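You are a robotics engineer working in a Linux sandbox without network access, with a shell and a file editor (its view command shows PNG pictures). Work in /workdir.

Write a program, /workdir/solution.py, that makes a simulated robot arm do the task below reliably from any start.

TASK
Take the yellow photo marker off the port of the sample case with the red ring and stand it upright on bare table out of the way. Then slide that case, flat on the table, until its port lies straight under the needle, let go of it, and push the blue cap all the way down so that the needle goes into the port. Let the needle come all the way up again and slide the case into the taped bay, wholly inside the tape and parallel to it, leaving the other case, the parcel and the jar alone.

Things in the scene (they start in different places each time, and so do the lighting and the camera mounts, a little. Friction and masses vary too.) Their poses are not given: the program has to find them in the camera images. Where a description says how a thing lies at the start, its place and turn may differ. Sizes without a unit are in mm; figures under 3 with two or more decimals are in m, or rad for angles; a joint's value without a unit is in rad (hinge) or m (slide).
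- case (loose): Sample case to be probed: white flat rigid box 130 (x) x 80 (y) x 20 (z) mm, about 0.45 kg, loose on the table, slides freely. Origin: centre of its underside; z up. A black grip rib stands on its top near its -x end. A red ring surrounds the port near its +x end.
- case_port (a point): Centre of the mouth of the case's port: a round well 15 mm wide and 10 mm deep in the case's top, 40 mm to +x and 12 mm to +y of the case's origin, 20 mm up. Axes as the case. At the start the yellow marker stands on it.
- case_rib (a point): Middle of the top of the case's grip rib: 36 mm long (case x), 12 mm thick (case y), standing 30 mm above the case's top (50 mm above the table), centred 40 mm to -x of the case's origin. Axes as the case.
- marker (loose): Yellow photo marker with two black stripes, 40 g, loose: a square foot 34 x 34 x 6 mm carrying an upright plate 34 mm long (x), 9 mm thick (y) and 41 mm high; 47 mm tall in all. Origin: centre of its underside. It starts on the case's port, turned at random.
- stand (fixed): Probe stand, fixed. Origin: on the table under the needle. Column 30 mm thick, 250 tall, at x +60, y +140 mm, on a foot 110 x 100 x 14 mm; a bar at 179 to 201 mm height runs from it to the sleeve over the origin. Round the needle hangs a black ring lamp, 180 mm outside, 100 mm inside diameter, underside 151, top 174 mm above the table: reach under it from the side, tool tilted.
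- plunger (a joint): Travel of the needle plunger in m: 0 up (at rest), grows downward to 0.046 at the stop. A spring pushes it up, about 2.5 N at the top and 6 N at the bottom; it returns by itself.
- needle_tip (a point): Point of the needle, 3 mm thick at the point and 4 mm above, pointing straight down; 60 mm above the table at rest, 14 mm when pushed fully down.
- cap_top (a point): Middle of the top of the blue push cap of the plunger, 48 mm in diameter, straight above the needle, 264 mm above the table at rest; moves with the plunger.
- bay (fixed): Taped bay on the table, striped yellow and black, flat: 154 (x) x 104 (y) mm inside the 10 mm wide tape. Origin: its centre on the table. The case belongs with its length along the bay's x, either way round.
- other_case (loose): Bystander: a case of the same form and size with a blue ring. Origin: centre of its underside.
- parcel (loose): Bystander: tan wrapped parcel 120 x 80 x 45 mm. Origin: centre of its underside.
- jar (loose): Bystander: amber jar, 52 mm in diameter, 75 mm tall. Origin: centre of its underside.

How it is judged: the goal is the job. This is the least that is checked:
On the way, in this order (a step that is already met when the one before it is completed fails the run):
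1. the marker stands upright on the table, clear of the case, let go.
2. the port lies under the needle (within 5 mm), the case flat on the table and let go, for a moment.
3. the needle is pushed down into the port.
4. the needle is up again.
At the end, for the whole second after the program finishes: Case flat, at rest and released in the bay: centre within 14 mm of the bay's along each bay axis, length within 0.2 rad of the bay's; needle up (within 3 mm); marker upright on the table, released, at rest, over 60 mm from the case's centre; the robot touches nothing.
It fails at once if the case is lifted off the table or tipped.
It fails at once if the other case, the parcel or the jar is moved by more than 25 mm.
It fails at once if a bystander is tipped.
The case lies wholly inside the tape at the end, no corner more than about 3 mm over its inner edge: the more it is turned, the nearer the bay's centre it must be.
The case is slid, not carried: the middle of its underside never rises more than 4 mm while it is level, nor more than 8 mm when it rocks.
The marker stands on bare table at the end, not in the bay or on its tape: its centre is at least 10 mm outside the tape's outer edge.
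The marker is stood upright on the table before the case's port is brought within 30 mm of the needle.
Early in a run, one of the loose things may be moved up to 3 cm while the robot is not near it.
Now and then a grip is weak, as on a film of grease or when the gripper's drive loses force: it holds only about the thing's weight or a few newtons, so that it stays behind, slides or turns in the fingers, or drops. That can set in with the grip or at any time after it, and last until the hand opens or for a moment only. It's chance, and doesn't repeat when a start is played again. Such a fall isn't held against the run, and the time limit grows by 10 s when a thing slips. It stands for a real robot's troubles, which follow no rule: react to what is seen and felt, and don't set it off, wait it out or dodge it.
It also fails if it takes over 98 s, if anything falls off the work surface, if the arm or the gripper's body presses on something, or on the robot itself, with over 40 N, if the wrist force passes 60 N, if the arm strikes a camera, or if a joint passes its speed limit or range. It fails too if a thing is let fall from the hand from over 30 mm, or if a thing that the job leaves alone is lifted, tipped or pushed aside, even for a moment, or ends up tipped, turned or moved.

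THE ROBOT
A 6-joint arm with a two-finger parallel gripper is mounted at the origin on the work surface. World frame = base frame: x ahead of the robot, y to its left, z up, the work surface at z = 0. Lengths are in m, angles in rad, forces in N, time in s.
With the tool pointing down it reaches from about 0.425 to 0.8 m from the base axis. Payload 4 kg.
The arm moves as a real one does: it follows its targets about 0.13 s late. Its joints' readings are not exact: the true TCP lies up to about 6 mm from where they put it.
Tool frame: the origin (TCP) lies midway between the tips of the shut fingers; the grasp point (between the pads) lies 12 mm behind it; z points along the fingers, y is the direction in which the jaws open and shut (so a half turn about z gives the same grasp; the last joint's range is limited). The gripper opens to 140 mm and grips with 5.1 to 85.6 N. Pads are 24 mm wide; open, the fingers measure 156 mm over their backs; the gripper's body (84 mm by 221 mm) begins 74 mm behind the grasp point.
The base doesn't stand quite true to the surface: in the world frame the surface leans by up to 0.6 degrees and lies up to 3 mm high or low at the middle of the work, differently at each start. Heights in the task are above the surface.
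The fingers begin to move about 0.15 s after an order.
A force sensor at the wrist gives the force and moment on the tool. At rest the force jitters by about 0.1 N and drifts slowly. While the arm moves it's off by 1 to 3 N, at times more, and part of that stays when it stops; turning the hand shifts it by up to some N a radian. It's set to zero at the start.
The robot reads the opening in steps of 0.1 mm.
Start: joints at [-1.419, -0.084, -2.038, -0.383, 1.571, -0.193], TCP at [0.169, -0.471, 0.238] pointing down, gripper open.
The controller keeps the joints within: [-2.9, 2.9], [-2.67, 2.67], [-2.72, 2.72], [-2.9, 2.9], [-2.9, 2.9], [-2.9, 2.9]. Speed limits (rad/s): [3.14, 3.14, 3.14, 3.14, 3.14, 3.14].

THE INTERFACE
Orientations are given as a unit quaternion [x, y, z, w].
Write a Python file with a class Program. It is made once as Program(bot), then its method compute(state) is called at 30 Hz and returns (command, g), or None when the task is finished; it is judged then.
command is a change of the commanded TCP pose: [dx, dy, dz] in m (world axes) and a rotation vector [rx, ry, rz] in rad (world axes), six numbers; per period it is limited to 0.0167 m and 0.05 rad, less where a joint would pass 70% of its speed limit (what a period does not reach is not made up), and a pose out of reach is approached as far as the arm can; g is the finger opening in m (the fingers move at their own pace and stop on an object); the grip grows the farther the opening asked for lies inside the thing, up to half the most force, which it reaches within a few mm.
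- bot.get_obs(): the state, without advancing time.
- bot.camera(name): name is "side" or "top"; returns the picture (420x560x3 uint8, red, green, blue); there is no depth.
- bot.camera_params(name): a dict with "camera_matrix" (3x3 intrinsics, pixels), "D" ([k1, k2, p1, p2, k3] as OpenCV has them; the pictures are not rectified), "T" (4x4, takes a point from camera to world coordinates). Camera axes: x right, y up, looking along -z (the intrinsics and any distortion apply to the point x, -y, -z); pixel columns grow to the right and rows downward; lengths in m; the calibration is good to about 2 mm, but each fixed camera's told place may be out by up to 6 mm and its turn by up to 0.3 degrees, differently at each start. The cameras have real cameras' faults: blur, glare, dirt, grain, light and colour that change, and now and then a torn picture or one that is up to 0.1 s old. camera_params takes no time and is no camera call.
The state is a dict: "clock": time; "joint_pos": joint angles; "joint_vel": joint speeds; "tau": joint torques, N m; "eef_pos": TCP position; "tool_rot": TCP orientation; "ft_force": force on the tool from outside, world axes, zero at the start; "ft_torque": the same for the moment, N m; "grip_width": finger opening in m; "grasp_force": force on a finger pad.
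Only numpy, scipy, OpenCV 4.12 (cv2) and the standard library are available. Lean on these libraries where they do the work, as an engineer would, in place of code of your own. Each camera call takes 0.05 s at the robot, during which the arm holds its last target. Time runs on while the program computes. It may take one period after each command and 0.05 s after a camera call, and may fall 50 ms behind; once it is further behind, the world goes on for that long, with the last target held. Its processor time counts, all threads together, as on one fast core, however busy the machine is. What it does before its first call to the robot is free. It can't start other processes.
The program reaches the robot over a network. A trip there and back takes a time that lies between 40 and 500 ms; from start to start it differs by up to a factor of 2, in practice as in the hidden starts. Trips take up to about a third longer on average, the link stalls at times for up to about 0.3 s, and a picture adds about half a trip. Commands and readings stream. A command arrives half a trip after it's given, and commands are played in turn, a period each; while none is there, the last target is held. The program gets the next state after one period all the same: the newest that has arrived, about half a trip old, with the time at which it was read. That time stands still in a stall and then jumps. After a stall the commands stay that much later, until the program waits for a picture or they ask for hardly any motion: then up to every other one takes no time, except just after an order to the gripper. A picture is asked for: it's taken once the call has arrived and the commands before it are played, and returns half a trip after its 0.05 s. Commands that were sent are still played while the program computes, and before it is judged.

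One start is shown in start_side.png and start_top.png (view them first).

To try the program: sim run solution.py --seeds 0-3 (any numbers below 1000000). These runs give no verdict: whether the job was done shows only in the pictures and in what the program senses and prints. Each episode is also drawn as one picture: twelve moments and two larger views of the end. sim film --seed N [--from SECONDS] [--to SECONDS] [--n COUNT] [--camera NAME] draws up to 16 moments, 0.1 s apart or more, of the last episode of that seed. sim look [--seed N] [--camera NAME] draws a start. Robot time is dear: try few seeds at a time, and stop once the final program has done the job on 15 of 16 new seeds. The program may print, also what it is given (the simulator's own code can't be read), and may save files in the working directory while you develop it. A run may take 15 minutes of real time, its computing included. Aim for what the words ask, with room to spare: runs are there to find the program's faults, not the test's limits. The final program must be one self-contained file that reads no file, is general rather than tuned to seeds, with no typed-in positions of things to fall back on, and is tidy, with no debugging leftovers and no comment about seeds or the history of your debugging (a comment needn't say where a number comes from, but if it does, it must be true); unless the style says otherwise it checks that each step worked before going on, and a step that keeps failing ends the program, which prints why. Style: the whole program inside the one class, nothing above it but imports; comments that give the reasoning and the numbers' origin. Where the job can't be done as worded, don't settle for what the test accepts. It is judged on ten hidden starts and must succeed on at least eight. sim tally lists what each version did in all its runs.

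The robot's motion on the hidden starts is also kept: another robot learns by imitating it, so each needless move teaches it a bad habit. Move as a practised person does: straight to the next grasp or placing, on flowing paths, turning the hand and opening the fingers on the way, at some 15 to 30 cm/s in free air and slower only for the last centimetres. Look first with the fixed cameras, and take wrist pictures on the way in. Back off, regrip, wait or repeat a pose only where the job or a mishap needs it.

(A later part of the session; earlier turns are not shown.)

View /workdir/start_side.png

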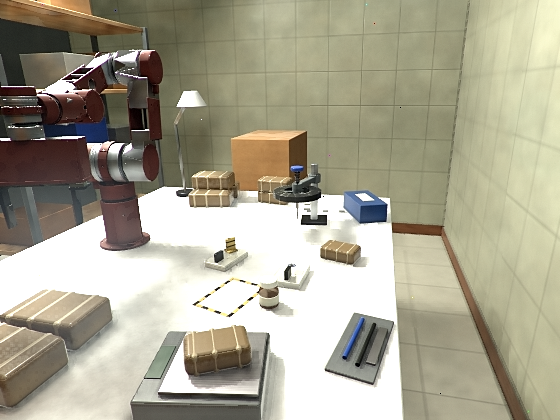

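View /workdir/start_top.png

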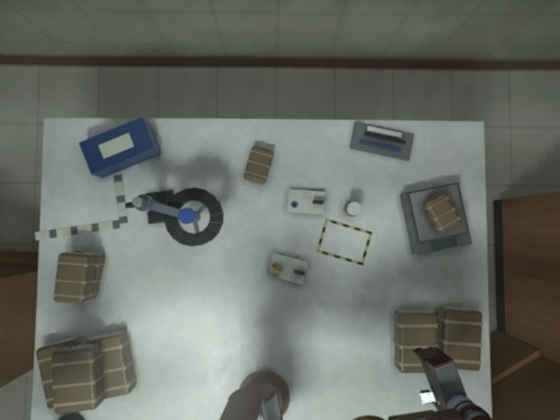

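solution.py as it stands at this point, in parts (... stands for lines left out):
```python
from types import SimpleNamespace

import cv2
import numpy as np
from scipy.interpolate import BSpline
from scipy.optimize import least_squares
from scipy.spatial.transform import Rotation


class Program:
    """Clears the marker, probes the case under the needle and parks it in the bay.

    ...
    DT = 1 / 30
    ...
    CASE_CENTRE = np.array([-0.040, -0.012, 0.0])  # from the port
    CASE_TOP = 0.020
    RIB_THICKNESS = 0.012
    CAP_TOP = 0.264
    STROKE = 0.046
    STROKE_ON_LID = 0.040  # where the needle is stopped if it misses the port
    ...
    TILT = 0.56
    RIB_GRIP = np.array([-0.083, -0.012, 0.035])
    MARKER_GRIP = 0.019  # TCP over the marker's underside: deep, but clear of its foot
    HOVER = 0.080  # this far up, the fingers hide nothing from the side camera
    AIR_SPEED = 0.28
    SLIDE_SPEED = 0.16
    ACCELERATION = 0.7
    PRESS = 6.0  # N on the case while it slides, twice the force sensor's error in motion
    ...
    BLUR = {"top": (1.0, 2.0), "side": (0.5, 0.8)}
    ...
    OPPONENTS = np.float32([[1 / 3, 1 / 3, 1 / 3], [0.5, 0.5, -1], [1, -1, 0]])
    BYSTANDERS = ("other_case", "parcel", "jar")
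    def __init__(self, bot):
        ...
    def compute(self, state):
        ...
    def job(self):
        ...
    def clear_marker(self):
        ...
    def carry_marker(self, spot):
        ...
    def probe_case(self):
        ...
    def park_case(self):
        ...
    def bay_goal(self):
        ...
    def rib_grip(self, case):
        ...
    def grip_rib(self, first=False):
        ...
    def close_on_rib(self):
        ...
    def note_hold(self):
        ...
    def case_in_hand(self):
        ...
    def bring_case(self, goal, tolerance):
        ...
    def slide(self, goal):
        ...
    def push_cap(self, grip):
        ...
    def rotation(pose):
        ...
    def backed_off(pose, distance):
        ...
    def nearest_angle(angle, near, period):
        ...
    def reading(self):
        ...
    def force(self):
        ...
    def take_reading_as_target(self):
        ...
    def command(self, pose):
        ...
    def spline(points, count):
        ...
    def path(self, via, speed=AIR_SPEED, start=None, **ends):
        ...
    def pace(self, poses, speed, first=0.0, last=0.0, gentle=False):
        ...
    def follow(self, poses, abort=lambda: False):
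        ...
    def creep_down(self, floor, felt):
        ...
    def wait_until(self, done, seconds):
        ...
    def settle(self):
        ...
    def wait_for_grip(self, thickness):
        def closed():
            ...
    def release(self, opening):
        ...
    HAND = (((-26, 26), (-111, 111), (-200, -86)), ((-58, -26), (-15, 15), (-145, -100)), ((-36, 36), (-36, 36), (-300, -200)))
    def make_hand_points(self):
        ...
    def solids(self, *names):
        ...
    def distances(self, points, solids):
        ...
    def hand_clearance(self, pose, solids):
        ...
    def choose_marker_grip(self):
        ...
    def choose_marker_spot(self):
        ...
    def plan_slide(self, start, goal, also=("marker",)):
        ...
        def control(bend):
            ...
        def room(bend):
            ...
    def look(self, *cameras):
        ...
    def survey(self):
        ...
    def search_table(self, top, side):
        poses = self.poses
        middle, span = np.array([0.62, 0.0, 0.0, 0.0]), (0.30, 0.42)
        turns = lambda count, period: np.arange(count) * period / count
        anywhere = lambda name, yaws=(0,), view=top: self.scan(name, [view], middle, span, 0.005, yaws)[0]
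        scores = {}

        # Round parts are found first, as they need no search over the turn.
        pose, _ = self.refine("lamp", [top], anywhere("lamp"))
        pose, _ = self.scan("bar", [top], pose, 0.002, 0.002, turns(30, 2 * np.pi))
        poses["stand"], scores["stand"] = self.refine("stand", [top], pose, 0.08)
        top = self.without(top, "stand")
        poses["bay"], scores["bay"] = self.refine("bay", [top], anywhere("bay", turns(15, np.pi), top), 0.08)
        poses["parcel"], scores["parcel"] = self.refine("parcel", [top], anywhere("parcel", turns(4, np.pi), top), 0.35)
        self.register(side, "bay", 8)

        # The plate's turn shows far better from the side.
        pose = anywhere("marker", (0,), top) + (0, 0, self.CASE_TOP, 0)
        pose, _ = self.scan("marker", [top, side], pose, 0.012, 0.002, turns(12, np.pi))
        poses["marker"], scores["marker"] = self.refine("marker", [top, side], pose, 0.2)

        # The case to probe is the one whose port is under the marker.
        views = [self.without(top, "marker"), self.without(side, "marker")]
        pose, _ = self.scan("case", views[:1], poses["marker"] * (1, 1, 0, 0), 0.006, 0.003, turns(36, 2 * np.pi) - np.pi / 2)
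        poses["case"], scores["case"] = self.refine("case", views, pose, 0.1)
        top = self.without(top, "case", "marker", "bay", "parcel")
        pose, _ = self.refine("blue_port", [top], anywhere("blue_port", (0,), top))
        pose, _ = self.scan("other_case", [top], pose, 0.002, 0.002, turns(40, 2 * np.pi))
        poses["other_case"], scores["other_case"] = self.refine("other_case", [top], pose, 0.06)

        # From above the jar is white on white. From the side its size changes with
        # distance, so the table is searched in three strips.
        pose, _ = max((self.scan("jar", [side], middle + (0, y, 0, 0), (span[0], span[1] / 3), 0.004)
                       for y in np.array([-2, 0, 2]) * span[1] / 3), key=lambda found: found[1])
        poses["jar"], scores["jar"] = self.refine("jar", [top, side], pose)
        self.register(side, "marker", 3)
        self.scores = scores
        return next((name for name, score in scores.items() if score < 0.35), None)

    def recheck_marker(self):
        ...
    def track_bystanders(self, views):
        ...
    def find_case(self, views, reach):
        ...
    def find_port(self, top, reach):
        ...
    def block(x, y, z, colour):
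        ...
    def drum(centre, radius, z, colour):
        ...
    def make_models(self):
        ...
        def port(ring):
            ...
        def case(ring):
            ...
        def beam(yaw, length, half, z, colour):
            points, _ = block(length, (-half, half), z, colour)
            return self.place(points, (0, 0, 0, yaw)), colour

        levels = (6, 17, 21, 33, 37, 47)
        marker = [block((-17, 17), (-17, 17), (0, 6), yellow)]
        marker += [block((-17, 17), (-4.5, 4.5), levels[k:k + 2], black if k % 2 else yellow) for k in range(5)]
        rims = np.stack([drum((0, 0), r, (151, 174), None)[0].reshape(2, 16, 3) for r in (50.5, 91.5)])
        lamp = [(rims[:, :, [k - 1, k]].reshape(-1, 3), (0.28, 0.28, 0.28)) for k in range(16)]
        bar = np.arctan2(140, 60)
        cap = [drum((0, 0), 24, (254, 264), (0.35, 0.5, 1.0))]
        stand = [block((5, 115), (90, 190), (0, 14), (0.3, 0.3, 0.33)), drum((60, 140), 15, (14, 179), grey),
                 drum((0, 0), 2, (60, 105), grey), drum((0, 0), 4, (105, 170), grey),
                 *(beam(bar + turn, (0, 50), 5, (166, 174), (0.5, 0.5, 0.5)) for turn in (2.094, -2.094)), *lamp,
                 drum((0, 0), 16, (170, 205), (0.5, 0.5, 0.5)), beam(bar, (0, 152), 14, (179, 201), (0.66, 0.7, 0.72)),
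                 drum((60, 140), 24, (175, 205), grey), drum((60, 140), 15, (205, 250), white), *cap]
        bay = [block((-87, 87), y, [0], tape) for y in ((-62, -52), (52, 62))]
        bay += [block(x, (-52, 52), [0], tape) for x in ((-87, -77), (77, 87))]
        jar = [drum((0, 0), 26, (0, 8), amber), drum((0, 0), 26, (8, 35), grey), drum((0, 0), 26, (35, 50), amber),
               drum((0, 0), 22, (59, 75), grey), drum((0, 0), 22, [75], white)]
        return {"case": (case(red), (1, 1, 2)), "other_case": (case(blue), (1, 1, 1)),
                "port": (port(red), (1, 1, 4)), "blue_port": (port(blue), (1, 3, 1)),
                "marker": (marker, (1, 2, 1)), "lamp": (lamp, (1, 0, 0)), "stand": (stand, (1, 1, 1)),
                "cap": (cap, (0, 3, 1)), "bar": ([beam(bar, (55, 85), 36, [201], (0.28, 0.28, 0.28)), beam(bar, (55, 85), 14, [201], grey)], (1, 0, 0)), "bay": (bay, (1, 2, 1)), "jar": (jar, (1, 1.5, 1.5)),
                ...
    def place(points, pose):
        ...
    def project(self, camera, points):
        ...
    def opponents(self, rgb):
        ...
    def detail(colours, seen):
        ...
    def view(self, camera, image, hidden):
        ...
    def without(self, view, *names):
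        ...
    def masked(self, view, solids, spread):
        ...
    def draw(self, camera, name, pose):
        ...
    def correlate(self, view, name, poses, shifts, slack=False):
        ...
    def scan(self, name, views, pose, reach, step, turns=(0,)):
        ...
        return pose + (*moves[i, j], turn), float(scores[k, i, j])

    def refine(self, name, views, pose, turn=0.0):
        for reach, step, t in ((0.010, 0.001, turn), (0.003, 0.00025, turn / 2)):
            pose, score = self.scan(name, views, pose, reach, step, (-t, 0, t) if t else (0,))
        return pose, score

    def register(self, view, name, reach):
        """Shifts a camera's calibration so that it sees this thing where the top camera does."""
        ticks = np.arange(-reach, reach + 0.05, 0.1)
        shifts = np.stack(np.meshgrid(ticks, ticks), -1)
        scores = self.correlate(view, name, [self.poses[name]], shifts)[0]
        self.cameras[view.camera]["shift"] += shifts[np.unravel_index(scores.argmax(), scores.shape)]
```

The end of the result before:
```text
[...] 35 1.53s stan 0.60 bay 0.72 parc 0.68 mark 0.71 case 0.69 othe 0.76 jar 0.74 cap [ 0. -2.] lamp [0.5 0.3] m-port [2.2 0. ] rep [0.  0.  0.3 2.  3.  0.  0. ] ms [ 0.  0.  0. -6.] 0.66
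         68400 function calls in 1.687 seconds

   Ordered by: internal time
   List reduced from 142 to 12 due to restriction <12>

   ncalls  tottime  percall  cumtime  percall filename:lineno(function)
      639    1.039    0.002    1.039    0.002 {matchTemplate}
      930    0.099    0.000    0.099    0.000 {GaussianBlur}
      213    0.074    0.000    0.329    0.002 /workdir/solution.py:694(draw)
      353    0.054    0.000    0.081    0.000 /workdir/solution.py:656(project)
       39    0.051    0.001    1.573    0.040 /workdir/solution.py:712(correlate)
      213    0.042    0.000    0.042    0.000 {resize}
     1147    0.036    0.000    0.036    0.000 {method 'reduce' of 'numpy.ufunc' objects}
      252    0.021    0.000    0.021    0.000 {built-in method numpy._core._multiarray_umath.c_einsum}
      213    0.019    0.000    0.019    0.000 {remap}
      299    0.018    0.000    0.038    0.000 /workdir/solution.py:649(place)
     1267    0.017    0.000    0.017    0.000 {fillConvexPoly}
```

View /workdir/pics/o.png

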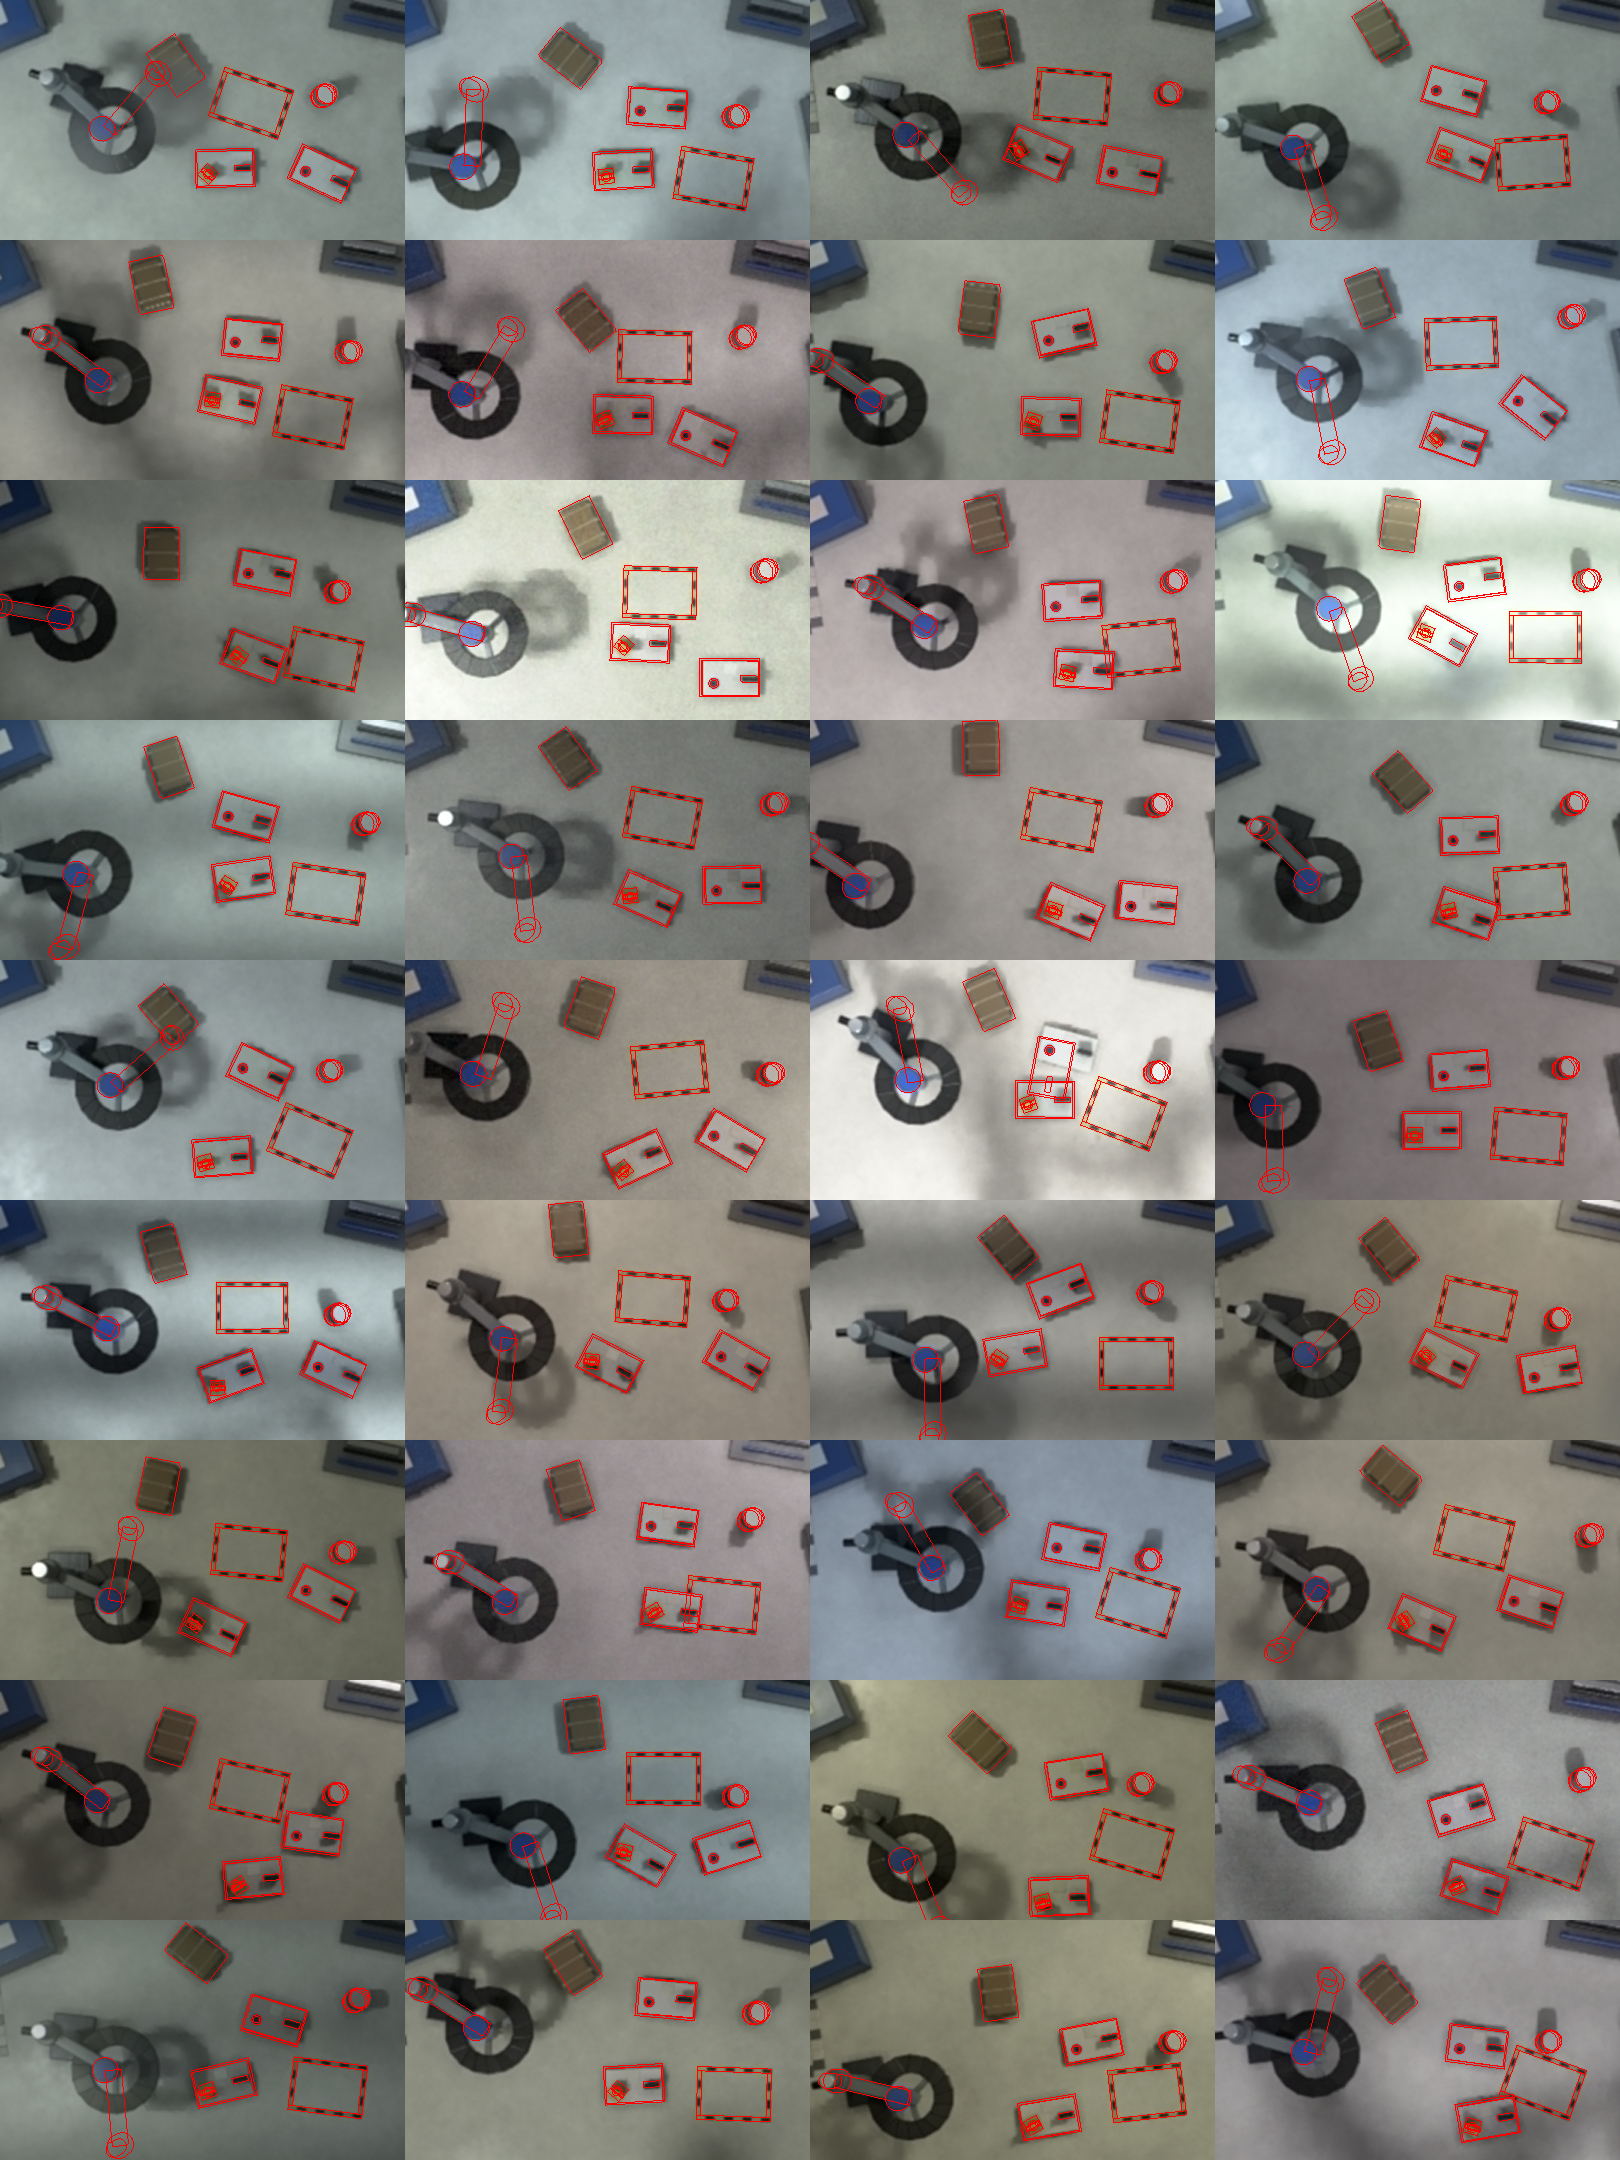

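```bash
cd /workdir; python3 - <<'E'
s=open('solution.py').read()
s=s.replace('''        pose, _ = self.scan("bar", [top], pose, 0.002, 0.002, turns(30, 2 * np.pi))
        poses["stand"], scores["stand"] = self.refine("stand", [top], pose, 0.08)
''','''        # The pale bar crosses the black lamp on its way to the column.
        bar = np.array([(0.060, 0.140, 0.0)]) * [[0.45], [0.52]] + (0, 0, 0.201)
        flanks = np.vstack([self.place(bar, (0, 0, 0, turn)) for turn in (-0.45, 0.45)])
        poses["stand"], scores["stand"] = self.refine("stand", [top], self.turn_to_contrast(top, pose, bar, flanks), 0.06)
''')
s=s.replace('''"cap": (cap, (0, 3, 1)), "bar": ([beam(bar, (55, 85), 36, [201], (0.28, 0.28, 0.28)), beam(bar, (55, 85), 14, [201], grey)], (1, 0, 0)),''','"cap": (cap, (0, 3, 1)),')
s=s.replace('''        pose, _ = self.scan("case", views[:1], poses["marker"] * (1, 1, 0, 0), 0.006, 0.003, turns(36, 2 * np.pi) - np.pi / 2)
        poses["case"], scores["case"] = self.refine("case", views, pose, 0.1)
''','''        rib = np.array([(x, -0.012, 0.045) for x in (-0.090, -0.080, -0.070)])
        lid = np.array([(-0.080, -0.037, 0.020), (-0.080, 0.013, 0.020), (-0.045, -0.012, 0.020)])
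        pose = self.turn_to_contrast(top, poses["marker"] * (1, 1, 0, 0), lid, rib)
        poses["case"], scores["case"] = self.refine("case", views, pose, 0.08)
''')
s=s.replace('''        pose, _ = self.refine("blue_port", [top], anywhere("blue_port", (0,), top))
        pose, _ = self.scan("other_case", [top], pose, 0.002, 0.002, turns(40, 2 * np.pi))
''','''        pose = self.turn_to_contrast(top, anywhere("blue_port", (0,), top), lid, rib)
''')
s=s.replace('''    def register(self''','''    def turn_to_contrast(self, view, pose, pale, dark):
        """The pose turned so that the pale points of its frame are the most brighter than the dark ones."""
        poses = np.array([(*pose[:3], yaw) for yaw in np.linspace(-np.pi, np.pi, 180, endpoint=False)])
        brightness = lambda points: cv2.remap(view.colours[..., 0], np.float32(
            self.project(view.camera, self.place(points, poses.T[:, :, None]))), None, cv2.INTER_LINEAR)
        contrast = brightness(pale).mean(1) - brightness(dark).max(1)
        return poses[gaussian_filter1d(contrast, 1.5, mode="wrap").argmax()]

    def register(self''')
s=s.replace("from scipy.optimize","from scipy.ndimage import gaussian_filter1d\nfrom scipy.optimize")
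open('solution.py','w').write(s)
E
python3 t2.py | cut -c1-200
```

View /workdir/pics/o.png

```text
0 1.03s stan 0.77 bay 0.68 parc 0.46 mark 0.71 case 0.73 othe 0.75 jar 0.60 cap [ 0.  -3.3] lamp [-0.5 -0.5] m-port [ 0.8 -0.3] rep [0.  0.5 0.3 0.3 1.  0.  0. ] ms [ 0.  -0.3  0.  -4.3] 0.65
1 0.99s stan 0.84 bay 0.68 parc 0.76 mark 0.76 case 0.70 othe 0.82 jar 0.80 cap [ 0.  -0.8] lamp [-0.5  0. ] m-port [0. 0.] rep [0.  0.  0.3 0.  0.8 0.  0. ] ms [ 0.2 -0.8  0.  -0.5] 0.67
2 0.98s stan 0.66 bay 0.74 parc 0.66 mark 0.70 case 0.80 othe 0.89 jar 0.79 cap [ 0.5 -1.3] lamp [0.  0.3] m-port [3.5 1. ] rep [0.5 0.2 0.3 1.7 1.3 0.3 0.3] ms [ -0.5   0.5   0.  -12.8] 0.72
3 0.98s stan 0.84 bay 0.69 parc 0.62 mark 0.78 case 0.74 othe 0.85 jar 0.68 cap [-2.2  0.3] lamp [0. 0.] m-port [ 0.8 -3. ] rep [0. 0. 0. 0. 0. 0. 0.] ms [-0.5 -0.5  0.   4.8] 0.68
4 1.05s stan 0.84 bay 0.75 parc 0.64 mark 0.76 case 0.66 othe 0.75 jar 0.70 cap [ 0.  -0.3] lamp [-0.2  0. ] m-port [3.2 1.3] rep [0.  0.  0.3 2.  1.8 0.  0. ] ms [-0.5  0.   0.  -4.4] 0.66
5 1.06s stan 0.84 bay 0.73 parc 0.74 mark 0.81 case 0.72 othe 0.84 jar 0.76 cap [0.  0.5] lamp [0. 0.] m-port [-0.5  1.5] rep [0.  0.  0.3 2.  0.7 0.3 0. ] ms [0.  0.  0.  0.6] 0.75
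6 1.01s stan 0.77 bay 0.73 parc 0.72 mark 0.72 case 0.70 othe 0.74 jar 0.78 cap [0.2 0.3] lamp [ 0.5 -0.5] m-port [0.2 0.8] rep [0.  0.2 0.7 2.5 1.2 0.  1.5] ms [ 0.5 -1.3  0.   0.5] 0.62
7 1.00s stan 0.80 bay 0.68 parc 0.68 mark 0.71 case 0.70 othe 0.81 jar 0.71 cap [ 0. -3.] lamp [0. 0.] m-port [3.2 0. ] rep [0.  0.  0.5 0.8 1.2 0.  0. ] ms [-0.8  1.8  0.   9.2] 0.62
8 1.00s stan 0.87 bay 0.73 parc 0.70 mark 0.76 case 0.72 othe 0.82 jar 0.78 cap [0.2 0. ] lamp [0.  0.3] m-port [-1.8 -4. ] rep [0.  0.2 0.2 2.  1.5 0.2 0. ] ms [ 0.2  0.3  0.  -4.3] 0.69
9 0.96s stan 0.73 bay 0.72 parc 0.68 mark 0.73 case 0.73 othe 0.87 jar 0.69 cap [ 0.2 -1.7] lamp [0. 0.] m-port [3.5 0.8] rep [0.5 0.2 1.8 2.8 1.2 0.3 1.8] ms [ 0.  -1.3  0.   3. ] 0.65
10 0.98s stan 0.84 bay 0.60 parc 0.59 mark 0.68 case 0.75 othe 0.78 jar 0.72 cap [ 0.5 -2. ] lamp [-0.5  0. ] m-port [2. 0.] rep [0.  0.  0.  0.5 0.8 0.  0. ] ms [-0.2 -0.5  0.  -4.3] 0.57
11 0.99s stan 0.87 bay 0.70 parc 0.75 mark 0.72 case 0.72 othe 0.71 jar 0.78 cap [ 0.2 -1. ] lamp [0.  0.3] m-port [-0.8 -0.5] rep [0.  0.  0.5 0.  0.2 0.5 0.8] ms [-0.2  0.5  0.  -1. ] 0.65
12 0.98s stan 0.84 bay 0.73 parc 0.70 mark 0.71 case 0.72 othe 0.72 jar 0.77 cap [-1.8 -0.3] lamp [0.2 0. ] m-port [3.2 1. ] rep [0.3 0.  0.  0.3 0.2 0.  0. ] ms [-0.5 -1.5  0.   3.2] 0.62
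13 1.00s stan 0.66 bay 0.74 parc 0.67 mark 0.81 case 0.78 othe 0.90 jar 0.75 cap [ 0.2 -1.5] lamp [-0.2  0. ] m-port [3.2 0. ] rep [0.2 0.2 0.5 0.8 0.8 0.5 0. ] ms [-0.2  0.5  0.   0. ] 0.72
14 0.98s stan 0.80 bay 0.67 parc 0.75 mark 0.75 case 0.76 othe 0.81 jar 0.77 cap [-0.5  1.8] lamp [0.2 0. ] m-port [ 0.  -0.5] rep [0.3 0.5 0.  0.3 3.2 0.  0. ] ms [ 0.  -0.3  0.  -0.6] 0.66
15 0.98s stan 0.82 bay 0.73 parc 0.75 mark 0.81 case 0.74 othe 0.86 jar 0.77 cap [-0.2 -1.3] lamp [-0.2 -0.3] m-port [ 0.5 -0.3] rep [0.3 0.  0.3 0.  0.  0.3 0. ] ms [ 0.2 -1.3  0.  -0.3] 0.79
16 0.98s stan 0.80 bay 0.72 parc 0.64 mark 0.73 case 0.69 othe 0.85 jar 0.66 cap [ 0.5 -3. ] lamp [0. 0.] m-port [2.2 0.8] rep [0.  0.  0.5 0.  0.3 1.  0. ] ms [-0.2  0.5  0.  -1.3] 0.58
17 0.98s stan 0.84 bay 0.71 parc 0.69 mark 0.71 case 0.77 othe 0.79 jar 0.77 cap [-0.2  1.8] lamp [0.2 0. ] m-port [-0.2 -0.8] rep [0.  0.  0.8 0.8 0.5 0.3 0. ] ms [ 0.2 -1.   0.  -0.8] 0.61
18 0.97s stan 0.86 bay 0.71 parc 0.68 mark 0.77 case 0.75 othe 0.79 jar 0.71 cap [-1.5 -1.3] lamp [-0.2  0.3] m-port [ 3.  -1.8] rep [0.5 0.  0.  0.  0.  0.2 0. ] ms [ 0.2 -0.3  0.  -1.1] 0.69
19 0.96s stan 0.83 bay 0.76 parc 0.71 mark 0.77 case 0.73 othe 0.85 jar 0.79 cap [-0.5  0.5] lamp [ 0.  -0.5] m-port [ 1.2 -0.3] rep [0.  0.  0.  0.  0.2 0.3 0. ] ms [-0.5  1.5  0.  -1.6] 0.63
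20 0.97s stan 0.88 bay 0.69 parc 0.70 mark 0.75 case 0.71 othe 0.84 jar 0.79 cap [-0.5 -0.3] lamp [0.2 0.3] m-port [-0.5 -0.8] rep [0.5 0.  0.7 1.3 2.2 0.  0. ] ms [ 0.2 -0.5  0.  -0.1] 0.68
21 0.98s stan 0.83 bay 0.76 parc 0.69 mark 0.69 case 0.74 othe 0.88 jar 0.71 cap [0.2 0. ] lamp [-0.2  0.3] m-port [-1.8  0.5] rep [0.3 0.  0.3 0.  0.5 0.5 0. ] ms [ 0.5 -1.8  0.  -0.1] 0.66
Traceback (most recent call last):
  File "/workdir/t2.py", line 14, in <module>
    V=Program(Bot(d));V.state=d['st'];t0=time.process_time();V.survey();t=time.process_time()-t0;P=V.poses
                                                             ~~~~~~~~^^
  File "/workdir/solution.py", line 515, in survey
    raise RuntimeError(f"cannot find the {missing}")
RuntimeError: cannot find the case
```

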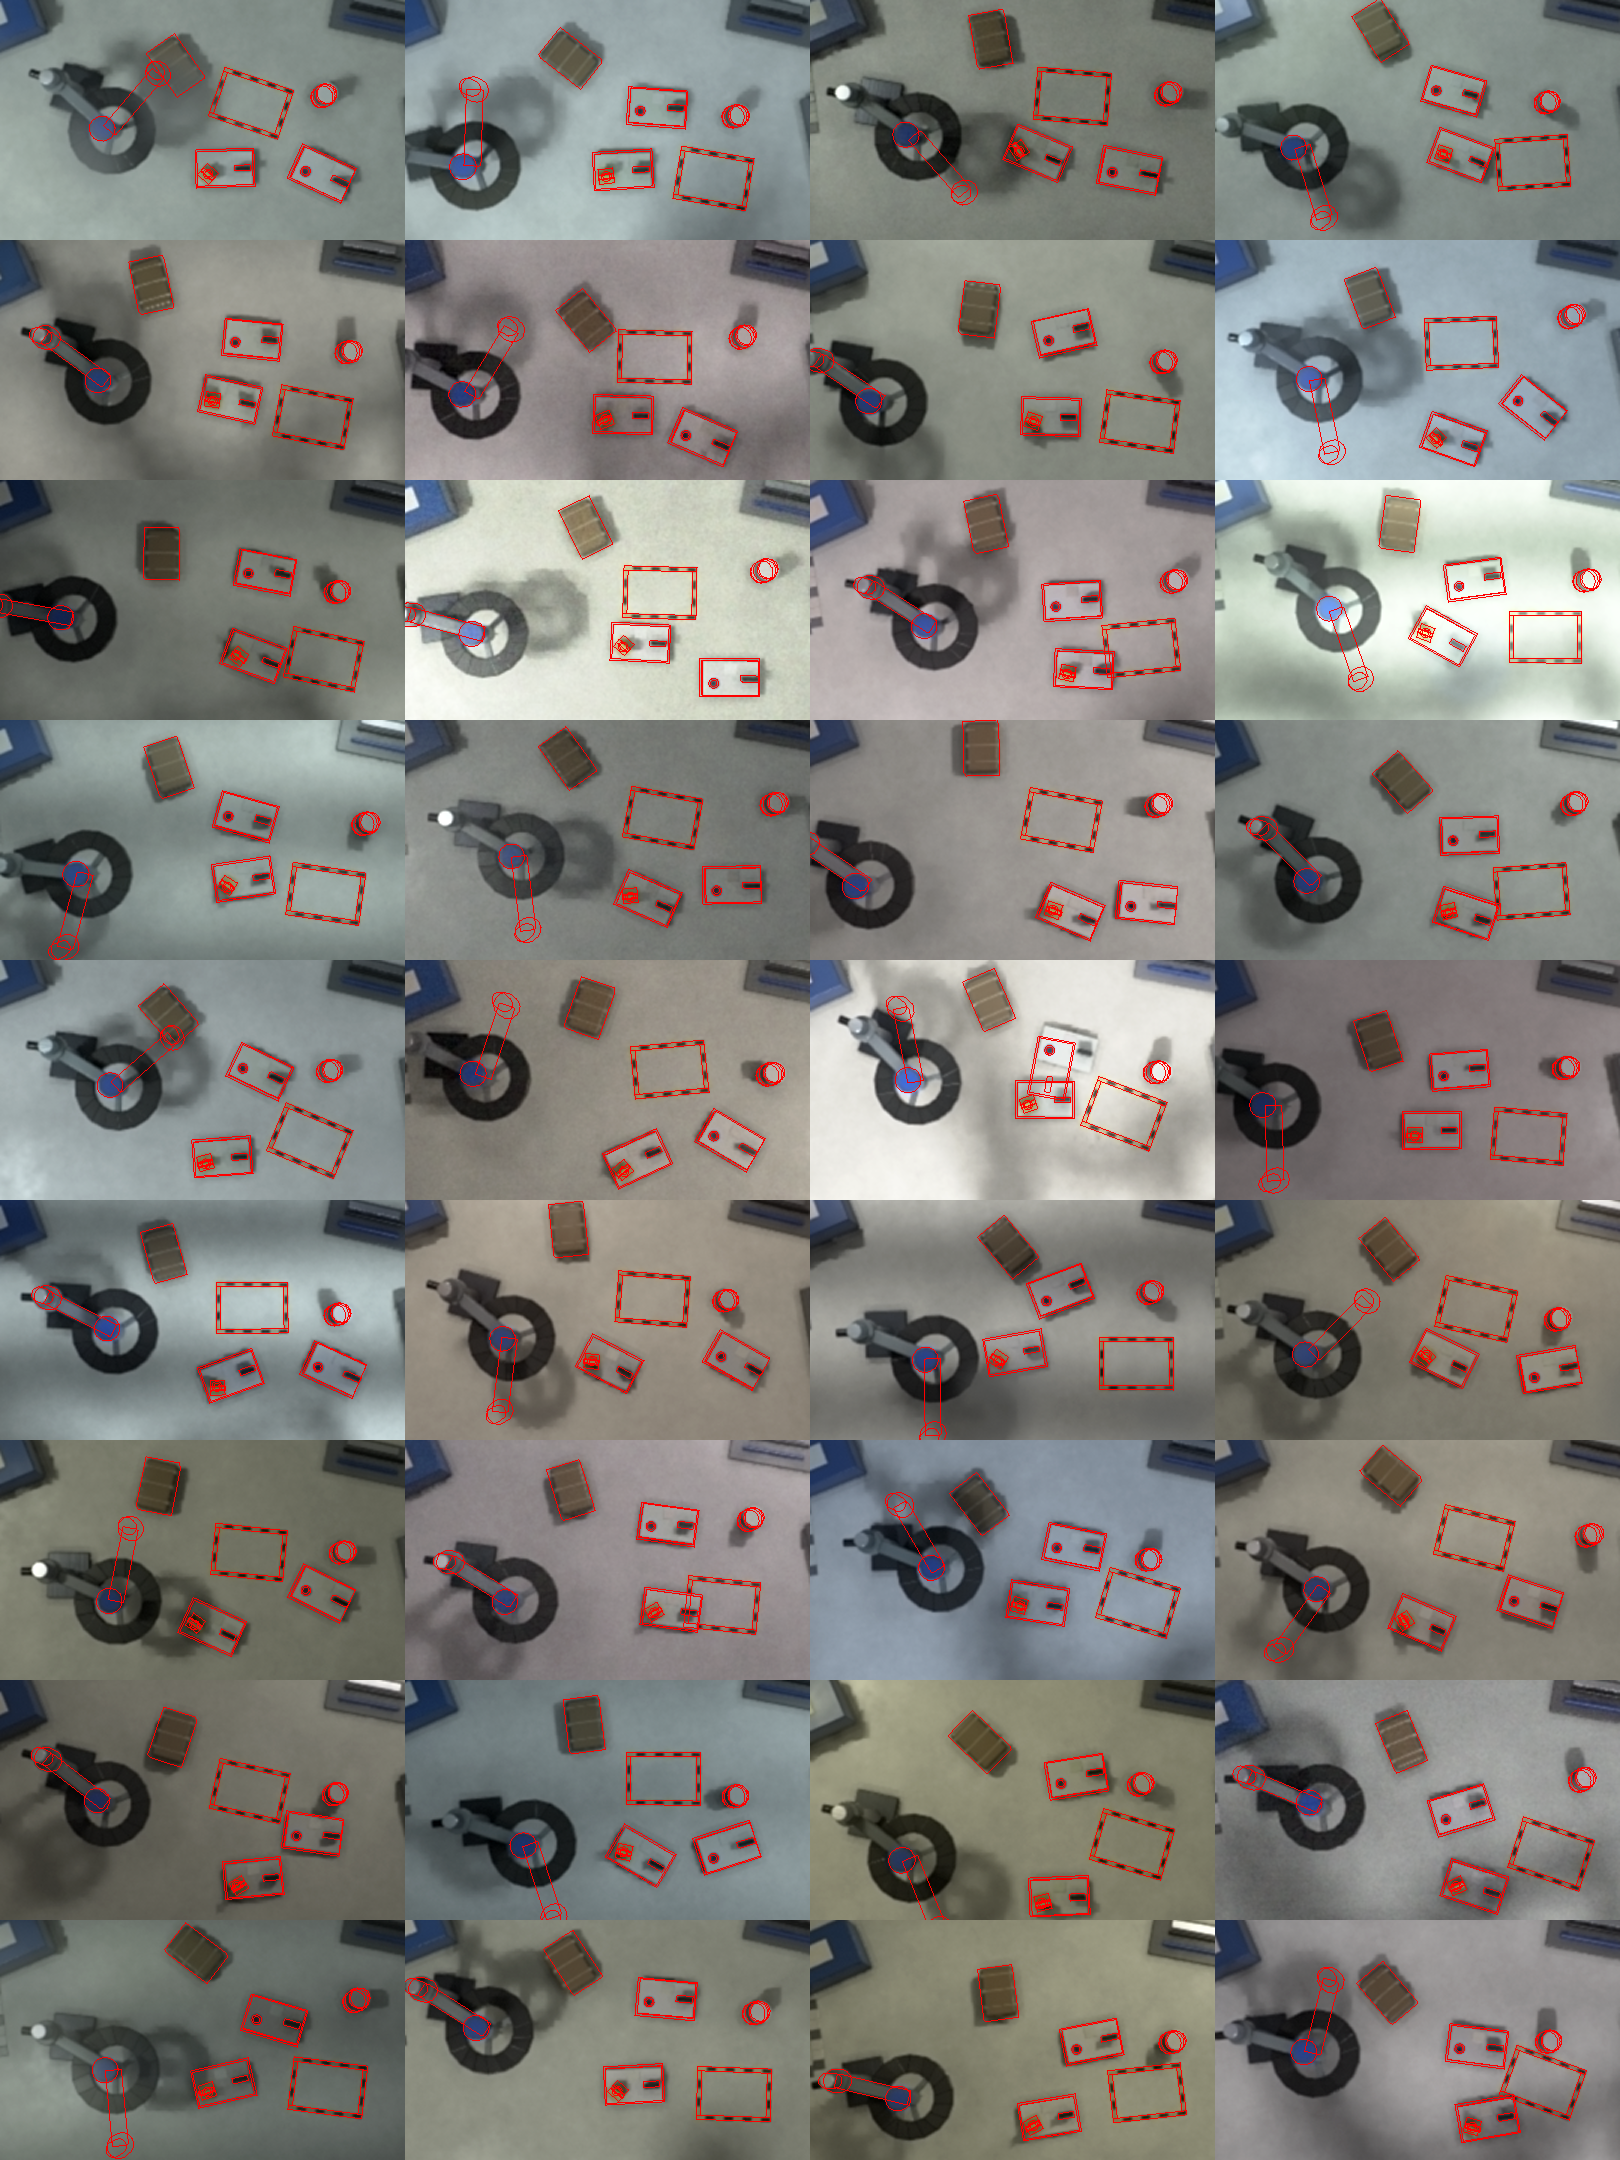

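```bash
cd /workdir; sed -i 's/brightness(pale).mean(1)/brightness(pale).min(1)/' solution.py; python3 t2.py | cut -c1-75 | paste - - ; python3 - <<'E'
import pickle,numpy as np
R=pickle.load(open('/workdir/data/res2.pkl','rb'));np.set_printoptions(precision=0,suppress=True,linewidth=200)
for k in R[0]:
    a=np.array([r[k] for r in R])*[1e3,1e3,1e3,57.3];print(k,a.min(0),a.max(0))
print(np.array([r['stand'][3] for r in R])*57.3); print(np.array([r['marker'][3] for r in R])*57.3)
E
```

```text
0 1.10s stan 0.77 bay 0.68 parc 0.46 mark 0.71 case 0.73 othe 0.75 jar 0.60	1 1.02s stan 0.83 bay 0.68 parc 0.76 mark 0.76 case 0.70 othe 0.82 jar 0.80
2 1.01s stan 0.66 bay 0.74 parc 0.66 mark 0.70 case 0.80 othe 0.89 jar 0.79	3 1.04s stan 0.84 bay 0.69 parc 0.62 mark 0.78 case 0.74 othe 0.85 jar 0.68
4 1.02s stan 0.84 bay 0.75 parc 0.64 mark 0.76 case 0.66 othe 0.75 jar 0.70	5 0.99s stan 0.84 bay 0.73 parc 0.74 mark 0.81 case 0.72 othe 0.84 jar 0.76
6 0.97s stan 0.77 bay 0.73 parc 0.72 mark 0.72 case 0.70 othe 0.74 jar 0.78	7 0.95s stan 0.80 bay 0.68 parc 0.68 mark 0.71 case 0.70 othe 0.81 jar 0.71
8 1.02s stan 0.87 bay 0.73 parc 0.70 mark 0.76 case 0.72 othe 0.82 jar 0.78	9 1.04s stan 0.73 bay 0.72 parc 0.68 mark 0.73 case 0.73 othe 0.87 jar 0.69
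10 1.10s stan 0.84 bay 0.60 parc 0.59 mark 0.68 case 0.75 othe 0.78 jar 0.7	11 1.00s stan 0.86 bay 0.70 parc 0.75 mark 0.72 case 0.72 othe 0.71 jar 0.7
12 1.07s stan 0.84 bay 0.73 parc 0.70 mark 0.71 case 0.72 othe 0.72 jar 0.7	13 1.02s stan 0.66 bay 0.74 parc 0.67 mark 0.81 case 0.78 othe 0.90 jar 0.7
14 0.96s stan 0.82 bay 0.67 parc 0.75 mark 0.75 case 0.76 othe 0.81 jar 0.7	15 1.06s stan 0.82 bay 0.73 parc 0.75 mark 0.81 case 0.74 othe 0.86 jar 0.7
16 0.91s stan 0.80 bay 0.72 parc 0.64 mark 0.73 case 0.69 othe 0.84 jar 0.6	17 0.94s stan 0.84 bay 0.71 parc 0.69 mark 0.71 case 0.77 othe 0.79 jar 0.7
18 0.99s stan 0.85 bay 0.71 parc 0.67 mark 0.77 case 0.77 othe 0.80 jar 0.7	19 1.03s stan 0.83 bay 0.76 parc 0.71 mark 0.77 case 0.73 othe 0.85 jar 0.7
20 1.07s stan 0.88 bay 0.69 parc 0.70 mark 0.75 case 0.71 othe 0.84 jar 0.7	21 1.10s stan 0.83 bay 0.76 parc 0.69 mark 0.69 case 0.74 othe 0.88 jar 0.7
22 0.93s stan 0.83 bay 0.73 parc 0.75 mark 0.75 case 0.81 othe 0.80 jar 0.7	23 1.03s stan 0.80 bay 0.72 parc 0.65 mark 0.74 case 0.73 othe 0.75 jar 0.8
24 0.97s stan 0.64 bay 0.70 parc 0.67 mark 0.70 case 0.77 othe 0.88 jar 0.6	25 1.03s stan 0.82 bay 0.55 parc 0.58 mark 0.81 case 0.66 othe 0.70 jar 0.7
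26 1.00s stan 0.84 bay 0.64 parc 0.69 mark 0.76 case 0.78 othe 0.80 jar 0.7	27 1.02s stan 0.83 bay 0.72 parc 0.66 mark 0.71 case 0.69 othe 0.80 jar 0.7
28 1.04s stan 0.86 bay 0.73 parc 0.65 mark 0.74 case 0.68 othe 0.70 jar 0.7	29 0.85s stan 0.85 bay 0.67 parc 0.76 mark 0.76 case 0.80 othe 0.85 jar 0.7
30 0.99s stan 0.79 bay 0.69 parc 0.76 mark 0.70 case 0.78 othe 0.81 jar 0.6	31 1.02s stan 0.82 bay 0.72 parc 0.69 mark 0.74 case 0.76 othe 0.76 jar 0.7
32 1.07s stan 0.63 bay 0.75 parc 0.66 mark 0.75 case 0.80 othe 0.89 jar 0.7	33 1.06s stan 0.81 bay 0.68 parc 0.54 mark 0.59 case 0.76 othe 0.79 jar 0.6
34 1.04s stan 0.84 bay 0.70 parc 0.65 mark 0.77 case 0.76 othe 0.77 jar 0.7	35 1.15s stan 0.82 bay 0.72 parc 0.72 mark 0.71 case 0.69 othe 0.76 jar 0.7
stand [527. 154.   0. -23.] [650. 295.   0.  17.]
bay [ 496. -298.    0.   68.] [ 692. -106.    0.   96.]
parcel [749.  11.   0. -19.] [844. 102.   0.  53.]
marker [ 422. -121.   20.   31.] [575.  34.  20. 130.]
case [ 423. -119.    0.   60.] [574.  34.   0. 113.]
other_case [ 470. -293.    0.   51.] [714. -42.   0. 111.]
jar [ 633. -398.    0.    0.] [ 736. -280.    0.    0.]
[-18.  15. -10.   7. -15.  -3. -11.  -9.  14.   9. -11. -15.  17.  -7.  -9. -23.  -6.  -2. -23.  -9.  -2. -15.   2. -10.   0.  -9.   3.  -8. -15.   5. -13.  -1.  -6.  -9.  10.   6.]
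[ 50.  99.  31.  72.  80. 113.  73.  46.  53.  50.  76.  69.  58.  95.  72. 102. 107. 130. 108.  90.  93.  85.  57.  50.  55. 119.  74.  34. 121.  77. 103. 113. 108.  50. 117.  73.]
```

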